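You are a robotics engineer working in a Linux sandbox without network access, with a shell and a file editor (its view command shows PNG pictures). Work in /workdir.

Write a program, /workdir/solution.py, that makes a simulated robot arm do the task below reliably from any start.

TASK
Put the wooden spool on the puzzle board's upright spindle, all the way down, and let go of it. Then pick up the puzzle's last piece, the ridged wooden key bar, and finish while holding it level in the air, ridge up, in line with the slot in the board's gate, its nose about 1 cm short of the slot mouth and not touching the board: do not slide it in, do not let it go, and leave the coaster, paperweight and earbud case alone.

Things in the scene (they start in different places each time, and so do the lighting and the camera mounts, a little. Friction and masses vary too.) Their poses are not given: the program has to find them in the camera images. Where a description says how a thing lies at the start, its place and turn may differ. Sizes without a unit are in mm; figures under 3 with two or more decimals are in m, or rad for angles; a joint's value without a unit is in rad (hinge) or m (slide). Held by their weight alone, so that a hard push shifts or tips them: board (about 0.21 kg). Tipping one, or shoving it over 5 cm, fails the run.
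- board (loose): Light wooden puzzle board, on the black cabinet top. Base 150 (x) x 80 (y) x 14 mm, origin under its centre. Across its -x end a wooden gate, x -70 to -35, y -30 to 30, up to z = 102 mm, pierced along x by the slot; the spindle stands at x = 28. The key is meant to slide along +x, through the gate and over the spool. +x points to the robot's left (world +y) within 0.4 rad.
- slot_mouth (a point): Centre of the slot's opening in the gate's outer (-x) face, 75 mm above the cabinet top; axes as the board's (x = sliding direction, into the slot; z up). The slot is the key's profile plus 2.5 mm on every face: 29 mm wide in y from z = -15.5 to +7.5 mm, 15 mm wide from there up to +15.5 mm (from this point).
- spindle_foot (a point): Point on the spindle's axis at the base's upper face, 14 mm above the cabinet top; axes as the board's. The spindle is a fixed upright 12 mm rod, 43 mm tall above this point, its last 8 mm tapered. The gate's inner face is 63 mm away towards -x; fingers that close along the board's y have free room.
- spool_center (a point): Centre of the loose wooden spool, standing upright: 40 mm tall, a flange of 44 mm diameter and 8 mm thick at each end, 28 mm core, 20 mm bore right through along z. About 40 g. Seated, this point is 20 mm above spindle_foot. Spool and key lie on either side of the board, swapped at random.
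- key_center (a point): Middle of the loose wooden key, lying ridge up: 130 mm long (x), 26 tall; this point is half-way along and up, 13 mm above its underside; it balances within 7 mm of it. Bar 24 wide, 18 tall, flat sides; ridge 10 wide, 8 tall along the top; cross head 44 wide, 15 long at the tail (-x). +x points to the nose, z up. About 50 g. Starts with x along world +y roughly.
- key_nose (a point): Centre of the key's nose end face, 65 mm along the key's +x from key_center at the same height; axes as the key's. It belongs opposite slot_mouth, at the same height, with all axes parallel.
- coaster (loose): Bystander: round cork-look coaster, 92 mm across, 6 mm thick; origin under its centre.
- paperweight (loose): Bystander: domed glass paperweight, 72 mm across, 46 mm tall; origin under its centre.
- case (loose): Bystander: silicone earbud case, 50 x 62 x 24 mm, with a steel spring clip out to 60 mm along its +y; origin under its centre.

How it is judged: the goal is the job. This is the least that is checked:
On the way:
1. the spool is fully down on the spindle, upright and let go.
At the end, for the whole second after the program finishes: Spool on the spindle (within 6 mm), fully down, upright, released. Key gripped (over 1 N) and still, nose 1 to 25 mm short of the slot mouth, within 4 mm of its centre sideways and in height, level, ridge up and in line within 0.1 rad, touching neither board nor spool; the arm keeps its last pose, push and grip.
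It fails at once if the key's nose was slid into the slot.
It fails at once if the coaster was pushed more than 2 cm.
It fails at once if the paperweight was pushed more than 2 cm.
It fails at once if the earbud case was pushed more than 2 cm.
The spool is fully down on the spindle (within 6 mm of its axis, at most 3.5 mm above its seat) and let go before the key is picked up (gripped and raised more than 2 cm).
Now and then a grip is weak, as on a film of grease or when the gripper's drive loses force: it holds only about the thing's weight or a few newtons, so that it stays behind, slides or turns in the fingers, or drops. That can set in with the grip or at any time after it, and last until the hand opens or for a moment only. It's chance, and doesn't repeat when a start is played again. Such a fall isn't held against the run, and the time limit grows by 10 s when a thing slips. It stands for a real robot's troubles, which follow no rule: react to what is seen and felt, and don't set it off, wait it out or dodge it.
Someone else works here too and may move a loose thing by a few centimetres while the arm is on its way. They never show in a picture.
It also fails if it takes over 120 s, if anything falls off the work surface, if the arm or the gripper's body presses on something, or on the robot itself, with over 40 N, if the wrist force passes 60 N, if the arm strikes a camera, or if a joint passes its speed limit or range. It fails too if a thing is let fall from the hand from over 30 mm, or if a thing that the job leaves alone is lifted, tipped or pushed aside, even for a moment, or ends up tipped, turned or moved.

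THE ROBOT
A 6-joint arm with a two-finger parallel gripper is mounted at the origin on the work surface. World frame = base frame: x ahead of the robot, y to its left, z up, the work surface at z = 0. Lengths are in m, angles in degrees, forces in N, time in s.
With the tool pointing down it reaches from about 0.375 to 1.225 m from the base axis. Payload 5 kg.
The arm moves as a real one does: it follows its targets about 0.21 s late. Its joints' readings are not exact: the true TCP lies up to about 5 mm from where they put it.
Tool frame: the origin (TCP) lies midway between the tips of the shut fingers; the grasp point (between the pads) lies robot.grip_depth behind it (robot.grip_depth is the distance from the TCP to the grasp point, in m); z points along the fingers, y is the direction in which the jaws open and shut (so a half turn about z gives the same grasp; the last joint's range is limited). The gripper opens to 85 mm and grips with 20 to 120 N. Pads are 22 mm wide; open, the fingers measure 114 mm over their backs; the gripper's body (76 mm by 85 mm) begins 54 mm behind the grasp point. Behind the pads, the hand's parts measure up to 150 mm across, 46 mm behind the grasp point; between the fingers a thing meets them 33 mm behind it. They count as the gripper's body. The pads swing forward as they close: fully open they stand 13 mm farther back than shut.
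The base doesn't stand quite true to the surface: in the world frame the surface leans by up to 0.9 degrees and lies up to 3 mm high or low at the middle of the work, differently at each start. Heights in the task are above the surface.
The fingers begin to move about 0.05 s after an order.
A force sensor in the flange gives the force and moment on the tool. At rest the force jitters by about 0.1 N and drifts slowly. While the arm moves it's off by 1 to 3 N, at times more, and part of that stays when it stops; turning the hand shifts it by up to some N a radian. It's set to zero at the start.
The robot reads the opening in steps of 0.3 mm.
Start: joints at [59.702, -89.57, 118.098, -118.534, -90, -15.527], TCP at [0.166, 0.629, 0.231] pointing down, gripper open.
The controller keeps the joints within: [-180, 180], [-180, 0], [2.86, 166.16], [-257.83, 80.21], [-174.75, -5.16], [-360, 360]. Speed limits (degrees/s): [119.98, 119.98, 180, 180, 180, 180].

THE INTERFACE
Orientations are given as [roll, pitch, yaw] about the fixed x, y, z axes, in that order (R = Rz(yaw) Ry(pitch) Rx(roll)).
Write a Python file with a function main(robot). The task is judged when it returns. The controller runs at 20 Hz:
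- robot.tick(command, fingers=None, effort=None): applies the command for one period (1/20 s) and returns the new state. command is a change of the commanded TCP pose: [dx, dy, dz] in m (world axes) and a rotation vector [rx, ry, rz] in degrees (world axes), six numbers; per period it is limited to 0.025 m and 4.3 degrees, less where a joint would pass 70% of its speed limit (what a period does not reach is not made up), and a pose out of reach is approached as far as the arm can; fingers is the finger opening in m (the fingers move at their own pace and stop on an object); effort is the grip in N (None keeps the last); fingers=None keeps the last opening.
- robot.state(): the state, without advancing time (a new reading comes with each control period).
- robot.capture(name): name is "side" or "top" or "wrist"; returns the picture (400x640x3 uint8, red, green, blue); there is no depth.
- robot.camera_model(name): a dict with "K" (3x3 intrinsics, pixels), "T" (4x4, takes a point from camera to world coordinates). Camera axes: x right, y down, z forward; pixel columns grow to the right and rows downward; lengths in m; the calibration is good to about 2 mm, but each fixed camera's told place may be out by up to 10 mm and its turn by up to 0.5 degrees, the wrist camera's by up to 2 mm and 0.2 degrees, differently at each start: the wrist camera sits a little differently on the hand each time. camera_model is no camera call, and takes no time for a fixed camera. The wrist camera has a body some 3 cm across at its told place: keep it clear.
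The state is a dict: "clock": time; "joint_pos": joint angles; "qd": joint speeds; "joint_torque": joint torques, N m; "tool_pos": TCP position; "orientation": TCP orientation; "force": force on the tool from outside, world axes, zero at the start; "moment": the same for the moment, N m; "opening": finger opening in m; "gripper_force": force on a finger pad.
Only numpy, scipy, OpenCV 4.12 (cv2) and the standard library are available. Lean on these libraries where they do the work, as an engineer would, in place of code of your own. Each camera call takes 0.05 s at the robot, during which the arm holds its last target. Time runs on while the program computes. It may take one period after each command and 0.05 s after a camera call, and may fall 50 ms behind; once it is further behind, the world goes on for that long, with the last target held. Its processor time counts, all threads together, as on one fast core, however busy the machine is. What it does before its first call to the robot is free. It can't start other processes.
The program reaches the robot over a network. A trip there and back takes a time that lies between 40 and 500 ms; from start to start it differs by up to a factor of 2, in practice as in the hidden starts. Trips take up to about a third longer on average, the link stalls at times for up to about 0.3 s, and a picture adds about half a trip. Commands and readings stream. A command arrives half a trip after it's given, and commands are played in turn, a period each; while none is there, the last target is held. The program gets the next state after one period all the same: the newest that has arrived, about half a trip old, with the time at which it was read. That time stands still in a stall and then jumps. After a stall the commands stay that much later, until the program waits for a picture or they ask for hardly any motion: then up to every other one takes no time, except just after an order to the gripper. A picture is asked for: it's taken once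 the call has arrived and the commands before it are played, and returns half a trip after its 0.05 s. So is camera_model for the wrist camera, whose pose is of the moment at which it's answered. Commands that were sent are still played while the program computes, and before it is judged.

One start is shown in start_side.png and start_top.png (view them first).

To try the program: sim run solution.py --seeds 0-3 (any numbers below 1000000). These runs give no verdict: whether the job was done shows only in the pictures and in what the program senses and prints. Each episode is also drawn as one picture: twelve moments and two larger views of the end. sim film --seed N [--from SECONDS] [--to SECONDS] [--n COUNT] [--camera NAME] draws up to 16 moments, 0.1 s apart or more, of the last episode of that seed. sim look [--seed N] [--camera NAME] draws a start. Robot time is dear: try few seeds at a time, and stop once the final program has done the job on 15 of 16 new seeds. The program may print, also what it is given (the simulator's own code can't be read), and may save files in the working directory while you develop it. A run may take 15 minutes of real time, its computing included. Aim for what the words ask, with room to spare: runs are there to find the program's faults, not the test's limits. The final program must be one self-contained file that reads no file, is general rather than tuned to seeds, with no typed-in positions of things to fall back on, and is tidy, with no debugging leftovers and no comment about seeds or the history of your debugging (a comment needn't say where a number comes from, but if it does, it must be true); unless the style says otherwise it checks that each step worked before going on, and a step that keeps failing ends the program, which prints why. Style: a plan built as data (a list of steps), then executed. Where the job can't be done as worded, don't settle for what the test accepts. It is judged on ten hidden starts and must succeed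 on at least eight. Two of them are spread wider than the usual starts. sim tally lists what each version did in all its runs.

View /workdir/start_side.png

View /workdir/start_top.png

```bash
cd /workdir; ls -la; sim --help; sim run --help; sim look --help; sim film --help; nproc; python3 -c "import numpy,scipy,cv2;print(numpy.__version__,scipy.__version__,cv2.__version__)"
```

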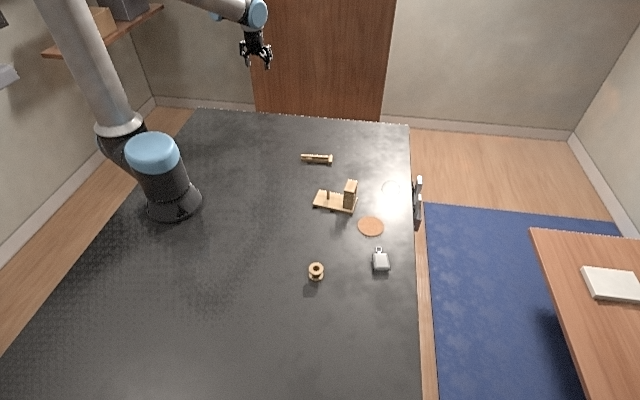

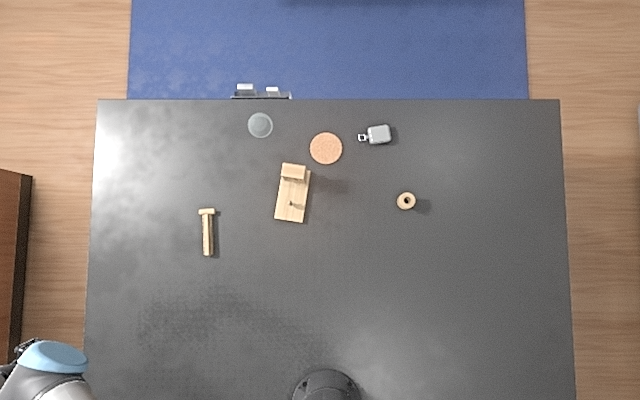

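```text
total 692
drwxr-xr-x  3 agent agent   4096 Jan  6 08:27 .
drwxr-xr-x 23 root  root    4096 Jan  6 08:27 ..
drwxr-xr-x  2 agent agent   4096 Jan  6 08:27 pics
-rw-r--r--  1 agent agent 345995 Jan  1  1970 start_side.png
-rw-r--r--  1 agent agent 347199 Jan  1  1970 start_top.png
usage: sim [-h] {run,look,film,tally} ...

positional arguments:
  {run,look,film,tally}

options:
  -h, --help            show this help message and exit
usage: sim run [-h] [--seeds SEEDS] [--film] program

positional arguments:
  program

options:
  -h, --help     show this help message and exit
  --seeds SEEDS
  --film
usage: sim look [-h] [--seed SEED] [--camera CAMERA]

options:
  -h, --help       show this help message and exit
  --seed SEED
  --camera CAMERA
usage: sim film [-h] [--seed SEED] [--from START] [--to STOP] [--n N]
                [--camera CAMERA]

options:
  -h, --help       show this help message and exit
  --seed SEED
  --from START
  --to STOP
  --n N
  --camera CAMERA
4
2.3.5 1.16.1 4.12.0
```

```bash
cd /workdir; mkdir -p d; cat > probe.py <<'E'
import numpy as np, cv2, pickle
np.set_printoptions(precision=4,suppress=True)
def main(robot):
    print(robot.state(), robot.grip_depth, [a for a in dir(robot) if a[0]!='_'])
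    for n in ("side","top","wrist"):
        m=robot.camera_model(n); print(n,m)
        cv2.imwrite(f"d/p_{n}.png",robot.capture(n)[...,::-1]); print(robot.state()['clock'])
E
sim run probe.py --seeds 0; ls pics d; for s in 1 2 3 4 5 6; do sim look --seed $s --camera top; done
```

```text
seed 0: ran (3.72 s)
  peaks (forces smoothed over 0.04 s; joint_speed as a share of its limit): {'wrist_N': 0.03, 'joint_speed': 0.0}
  printed:
    {'clock': 0.0, 'joint_pos': array([  59.7015,  -89.5709,  118.0994, -118.5332,  -90.0002,  -15.5289]), 'qd': array([ 0.0175, -0.0238, -0.0348, -0.0265, -0.0868, -0.0001]), 'joint_torque': array([  0.0489, -42.5434, -41.182 ,  -4.1098,  -0.0094,   0.0067]), 'tool_pos': array([0.1657, 0.6285, 0.2313]), 'orientation': array([179.9986,  -0.0045,  75.2304]), 'force': array([0., 0., 0.]), 'moment': array([-0.0001, -0.001 ,  0.0006]), 'gripper_force': 0.0, 'opening': 0.085248} 0.0187 ['IKError', 'camera_model', 'capture', 'grip_depth', 'state', 'tick']
    side {'K': array([[345.6229,   0.    , 321.3367],
           [  0.    , 345.6229, 205.0126],
           [  0.    ,   0.    ,   1.    ]]), 'T': array([[ 0.9929,  0.0855, -0.0822,  0.6598],
           [ 0.1185, -0.6907,  0.7133, -0.8115],
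           [ 0.0042, -0.718 , -0.696 ,  0.8655],
           [ 0.    ,  0.    ,  0.    ,  1.    ]])}
    0.4833
    top {'K': array([[426.0099,   0.    , 321.9774],
           [  0.    , 426.0099, 200.1075],
           [  0.    ,   0.    ,   1.    ]]), 'T': array([[-0.0102, -0.9936,  0.1127,  0.4409],
           [-0.9999,  0.0109,  0.0055, -0.0099],
           [-0.0067, -0.1126, -0.9936,  1.211 ],
           [ 0.    ,  0.    ,  0.    ,  1.    ]])}
    1.1833
    wrist {'K': array([[286.3621,   0.    , 317.2734],
           [  0.    , 286.3621, 198.5591],
           [  0.    ,   0.    ,   1.    ]]), 'T': array([[ 0.9669, -0.2422, -0.0803,  0.2069],
           [-0.2552, -0.9176, -0.3048,  0.7012],
           [ 0.0001,  0.3152, -0.949 ,  0.3743],
           [ 0.    ,  0.    ,  0.    ,  1.    ]])}
    2.225
1 run
d:
p_side.png
p_top.png
p_wrist.png

pics:
picture: /workdir/pics/look_1.png
picture: /workdir/pics/look_2.png
picture: /workdir/pics/look_3.png
picture: /workdir/pics/look_4.png
picture: /workdir/pics/look_5.png
picture: /workdir/pics/look_6.png
```

```bash
cd /workdir; python3 -c "
import cv2,numpy as np
a=[cv2.imread(f'pics/look_{i}.png') for i in range(1,7)];print(a[0].shape)
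b=[cv2.imread(f'd/p_{n}.png') for n in ('top','wrist','side')]
a=[cv2.resize(x,(640,400)) for x in a]+b
cv2.imwrite('d/m.png',np.vstack([np.hstack(a[i:i+3]) for i in (0,3,6)]))"
```

View /workdir/d/m.png

```text
(400, 640, 3)
```

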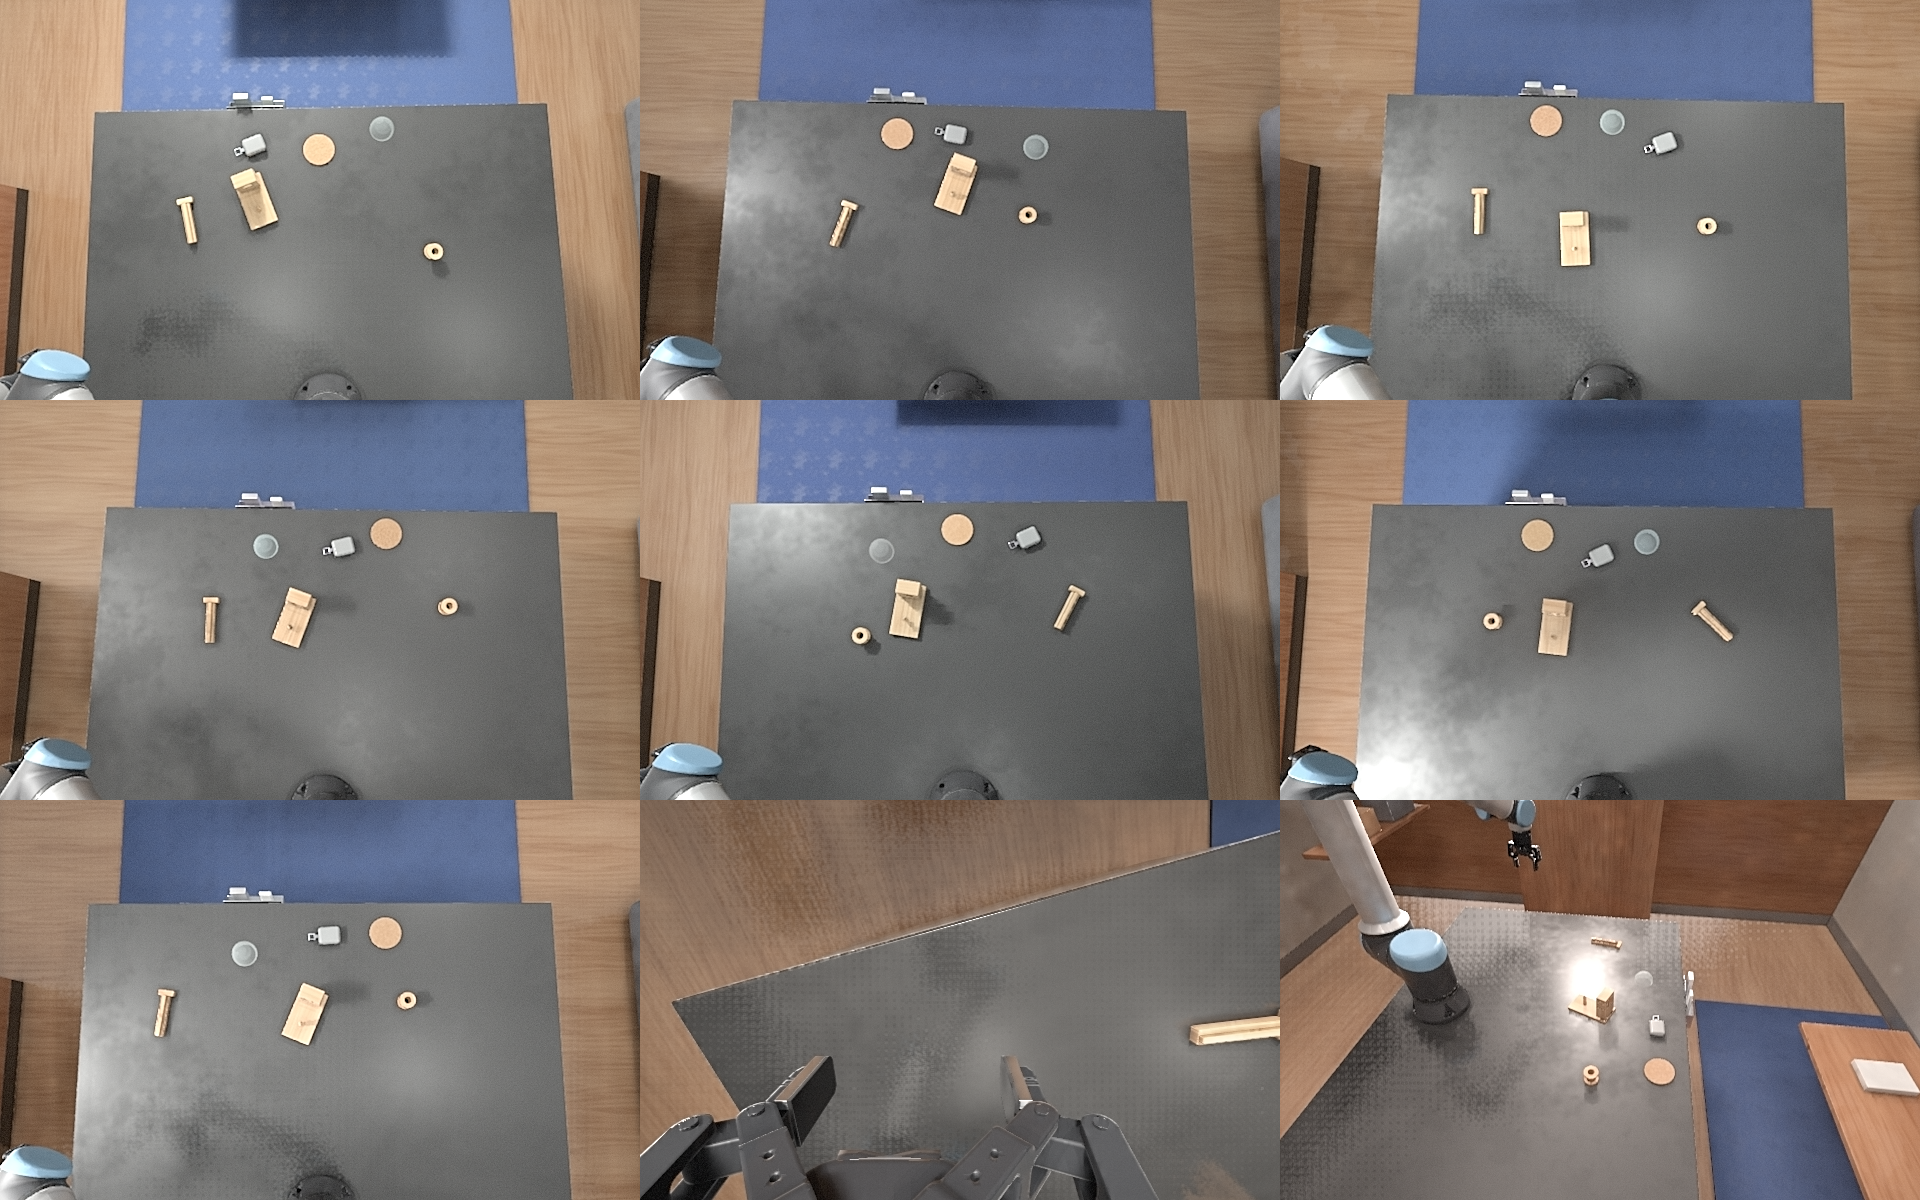

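```bash
cd /workdir; cat > probe.py <<'E'
import numpy as np, cv2, pickle, os
from scipy.spatial.transform import Rotation as Ro
np.set_printoptions(precision=4,suppress=True)
def down(y): return Ro.from_euler('xyz',[180,0,y],degrees=True)
def main(robot):
    s=robot.state(); P=[s['tool_pos'].copy(),Ro.from_euler('xyz',s['orientation'],degrees=True)]
    rec=[]
    def go(p,R,v=.35):
        d=np.array(p)-P[0]; r=(R*P[1].inv()).as_rotvec(degrees=True)
        n=int(max(np.linalg.norm(d)/v,np.linalg.norm(r)/65,.3)*1.6*20)+1
        u=np.diff((1-np.cos(np.linspace(0,np.pi,n+1)))/2)
        for k in u: robot.tick(np.r_[d*k,r*k])
        P[:]=np.array(p),R
        for i in range(20):
            s=robot.tick(np.zeros(6))
            if i%3==0: print('  ',round(s['clock'],2),(s['tool_pos']-p)*1e3,np.abs(s['qd']).max().round(2),s['force'])
    def cap(n):
        im=robot.capture(n); m=robot.camera_model(n); s=robot.tick(np.zeros(6)); rec.append((n,im,m,s)); return im,m
    im,m=cap('top'); cap('side')
    f=im.astype(int); mask=((f[...,0]-f[...,2]>25)&(f[...,0]>110)).astype(np.uint8)
    n,l,st,c=cv2.connectedComponentsWithStats(mask)
    B=[]
    for i in range(1,n):
        d=m['T'][:3,:3]@np.linalg.inv(m['K'])@np.r_[c[i],1]; p=m['T'][:3,3]+d*(0.02-m['T'][2,3])/d[2]
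        if 80<st[i,4]<3000 and .3<p[0]<.72 and abs(p[1])<.55: B.append(p); print(st[i],p)
    for p in sorted(B,key=lambda p:-p[1]):
        go([p[0]+.02,p[1],.15],down(179)); cap('wrist')
        go([p[0]+.08,p[1],.12],down(179)); cap('wrist')
    pickle.dump(rec,open(f'd/r{len([x for x in os.listdir("d") if x.endswith("pkl")])}.pkl','wb'))
E
sim run probe.py --seeds 0-1 | head -70; python3 -c "
import pickle,cv2,numpy as np
r=[x[1] for k in (0,1) for x in pickle.load(open(f'd/r{k}.pkl','rb')) if x[0]=='wrist'][:12]
cv2.imwrite('d/m.png',np.vstack([np.hstack(r[i:i+3]) for i in (0,3,6,9)])[...,::-1])"
```

View /workdir/d/m.png

```text
seed 0: ran (23.09 s)
  peaks (forces smoothed over 0.04 s; joint_speed as a share of its limit): {'wrist_N': 1.23, 'joint_speed': 0.46}
  printed:
    [ 281  183   47   62 1635] [0.5391 0.0452 0.02  ]
    [154 188  22  49 543] [0.5524 0.4446 0.02  ]
    [397 191  19  19 252] [ 0.5735 -0.239   0.02  ]
       3.93 [-55.7447  25.5888  11.2585] 48.32 [-6.5287 -2.8348 -1.0047]
       4.03 [-42.5527  19.5904   8.6075] 45.0 [-5.982  -2.8031  0.0407]
       4.22 [-19.6196   9.0993   3.9895] 31.66 [-4.9468 -5.0422  0.5412]
       4.38 [-7.0307  3.2747  1.3927] 17.02 [-6.3708 -4.2675 -0.4119]
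       4.51 [-2.5016  1.1578  0.4792] 7.15 [-5.3267 -4.8105 -0.1396]
       4.68 [-0.5054  0.2446  0.097 ] 1.56 [-6.1698 -4.9522  0.2395]
       4.77 [-0.2429  0.1169  0.0409] 0.73 [-6.0996 -4.7781 -0.1091]
       6.58 [-59.7823   0.0237  29.9159] 0.8 [-6.465  -4.6761  0.2003]
       6.66 [-58.0555   0.07    29.1247] 3.99 [-6.1006 -4.4043  0.4669]
       6.88 [-34.4538   0.2511  17.5903] 14.63 [-5.2847 -4.5804  1.4386]
       7.03 [-14.7366   0.1356   7.6037] 10.96 [-4.831  -5.2416 -0.478 ]
       7.13 [-6.0611  0.0232  3.0394] 5.17 [-5.6027 -4.2956  0.4098]
       7.31 [-1.2592 -0.0135  0.5924] 1.13 [-5.2821 -4.659  -0.2426]
       7.47 [-0.3027 -0.0041  0.1224] 0.27 [-5.5908 -4.9325 -0.1765]
       10.59 [ 19.8043 100.7433  -7.2795] 28.21 [-5.4519 -4.6867  0.5147]
       10.74 [12.4724 62.4156 -4.4951] 24.07 [-5.0464 -5.9056  0.4232]
       10.81 [ 9.6678 47.9443 -3.4453] 21.6 [-6.2894 -6.2273  0.2029]
       11.02 [ 3.1851 15.2083 -1.0829] 11.7 [-5.2928 -5.6036  0.1396]
       11.19 [ 0.8287  3.6185 -0.2262] 3.56 [-6.1638 -4.6046 -0.4587]
       11.34 [ 0.2237  0.9259 -0.0367] 0.96 [-5.9322 -4.4488 -0.5029]
       11.47 [0.0723 0.2756 0.0021] 0.28 [-5.7473 -4.5019 -0.6443]
       13.22 [-59.8632   0.0542  29.9236] 0.9 [-6.1032 -4.4773  0.0111]
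       13.34 [-55.8044   0.0585  27.9614] 9.15 [-6.7956 -4.6743  0.6336]
       13.48 [-40.4518  -0.0516  20.6951] 19.33 [-7.2513 -4.0313  0.3556]
       13.66 [-15.6618  -0.1515   8.3041] 15.58 [-5.1598 -4.9825 -0.4078]
       13.82 [-4.233  -0.0722  2.2518] 4.99 [-5.5081 -5.0651 -0.2462]
       13.94 [-1.3764 -0.0299  0.6837] 1.67 [-6.2994 -4.5224  0.062 ]
       14.07 [-0.4352  0.0016  0.213 ] 0.47 [-6.0141 -4.2191  0.258 ]
       16.69 [ 11.7552 119.9719 -12.649 ] 24.38 [-6.9765 -3.2418 -0.1227]
       16.83 [ 8.2834 80.8803 -8.495 ] 23.53 [-5.1916 -4.2362  0.2175]
       16.94 [ 5.6954 53.1366 -5.5669] 20.03 [-5.4359 -5.8312 -0.7016]
       17.03 [ 3.7456 33.4296 -3.4689] 15.86 [-6.0444 -5.4625  1.5092]
       17.21 [ 1.2107  9.5165 -0.9658] 6.49 [-5.5101 -5.4946 -0.4737]
       17.41 [ 0.2068  1.5806 -0.171 ] 1.32 [-5.4316 -4.9465 -0.4679]
       17.57 [ 0.035   0.3413 -0.0245] 0.3 [-5.9003 -4.9472 -0.5514]
       19.3 [-59.4462   0.0737  29.745 ] 2.02 [-6.8408 -4.8348 -0.21  ]
       19.46 [-50.9442  -0.0588  25.6335] 11.04 [-7.0856 -4.3632  0.4667]
       19.53 [-42.386   -0.1577  21.5328] 15.52 [-6.6586 -4.8151  0.4344]
       19.75 [-12.9837  -0.2486   6.7366] 11.71 [-5.533  -4.9208 -0.2426]
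       19.89 [-3.9587 -0.0728  1.9891] 4.05 [-5.8551 -4.8165 -0.2513]
       19.99 [-1.6052 -0.0121  0.7799] 1.68 [-5.3185 -4.5999  0.2283]
       20.18 [-0.2984 -0.0045  0.1431] 0.34 [-5.5176 -4.4562  0.4278]
seed 1: ran (26.9 s)
  peaks (forces smoothed over 0.04 s; joint_speed as a share of its limit): {'wrist_N': 1.58, 'joint_speed': 0.47}
  printed:
    [303 133  33  32 833] [0.7171 0.0236 0.02  ]
    [ 230  168   48   62 1688] [0.577  0.2106 0.02  ]
    [176 196  21  48 484] [0.5186 0.3979 0.02  ]
    [424 243  20  17 249] [ 0.4175 -0.293   0.02  ]
       3.62 [-34.4277  21.7226   7.5914] 46.2 [ 1.1515  4.2826 -1.2196]
       3.77 [-17.844   11.2754   3.9124] 31.08 [ 0.7076  5.4911 -0.2877]
       3.86 [-11.4518   7.2522   2.5153] 24.69 [ 0.1643  5.0128 -0.4372]
       3.98 [-4.8088  3.0446  1.0537] 13.89 [-0.0229  5.2852 -0.2217]
       4.22 [-0.6092  0.3751  0.1334] 2.15 [ 0.0544  4.9309 -0.1839]
       4.38 [-0.1439  0.0726  0.0395] 0.56 [-0.0376  5.3913 -0.0589]
       4.5 [-0.0367  0.0358  0.0231] 0.17 [-0.1246  5.3794  0.063 ]
       6.08 [-55.2105   0.0847  27.7416] 7.39 [-0.6265  4.5575  1.2861]
       6.21 [-40.5008   0.1902  20.5897] 14.69 [-0.8628  5.5391  0.9113]
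       6.35 [-19.8281   0.1631  10.2492] 13.84 [ 0.0027  4.8802 -0.7966]
       6.51 [-5.635  -0.0004  2.8447] 5.11 [ 1.1604  4.6692 -0.2419]
       6.68 [-1.1583 -0.013   0.5494] 1.07 [0.0234 4.9726 0.0532]
       6.81 [-0.3619 -0.0161  0.1684] 0.36 [ 0.2701  5.3692 -0.0133]
       6.97 [-0.0758 -0.0098  0.0398] 0.08 [0.2517 5.2484 0.3936]
       8.96 [  1.7676 101.9612 -16.1289] 24.11 [-0.4463  4.1155 -0.0272]
```

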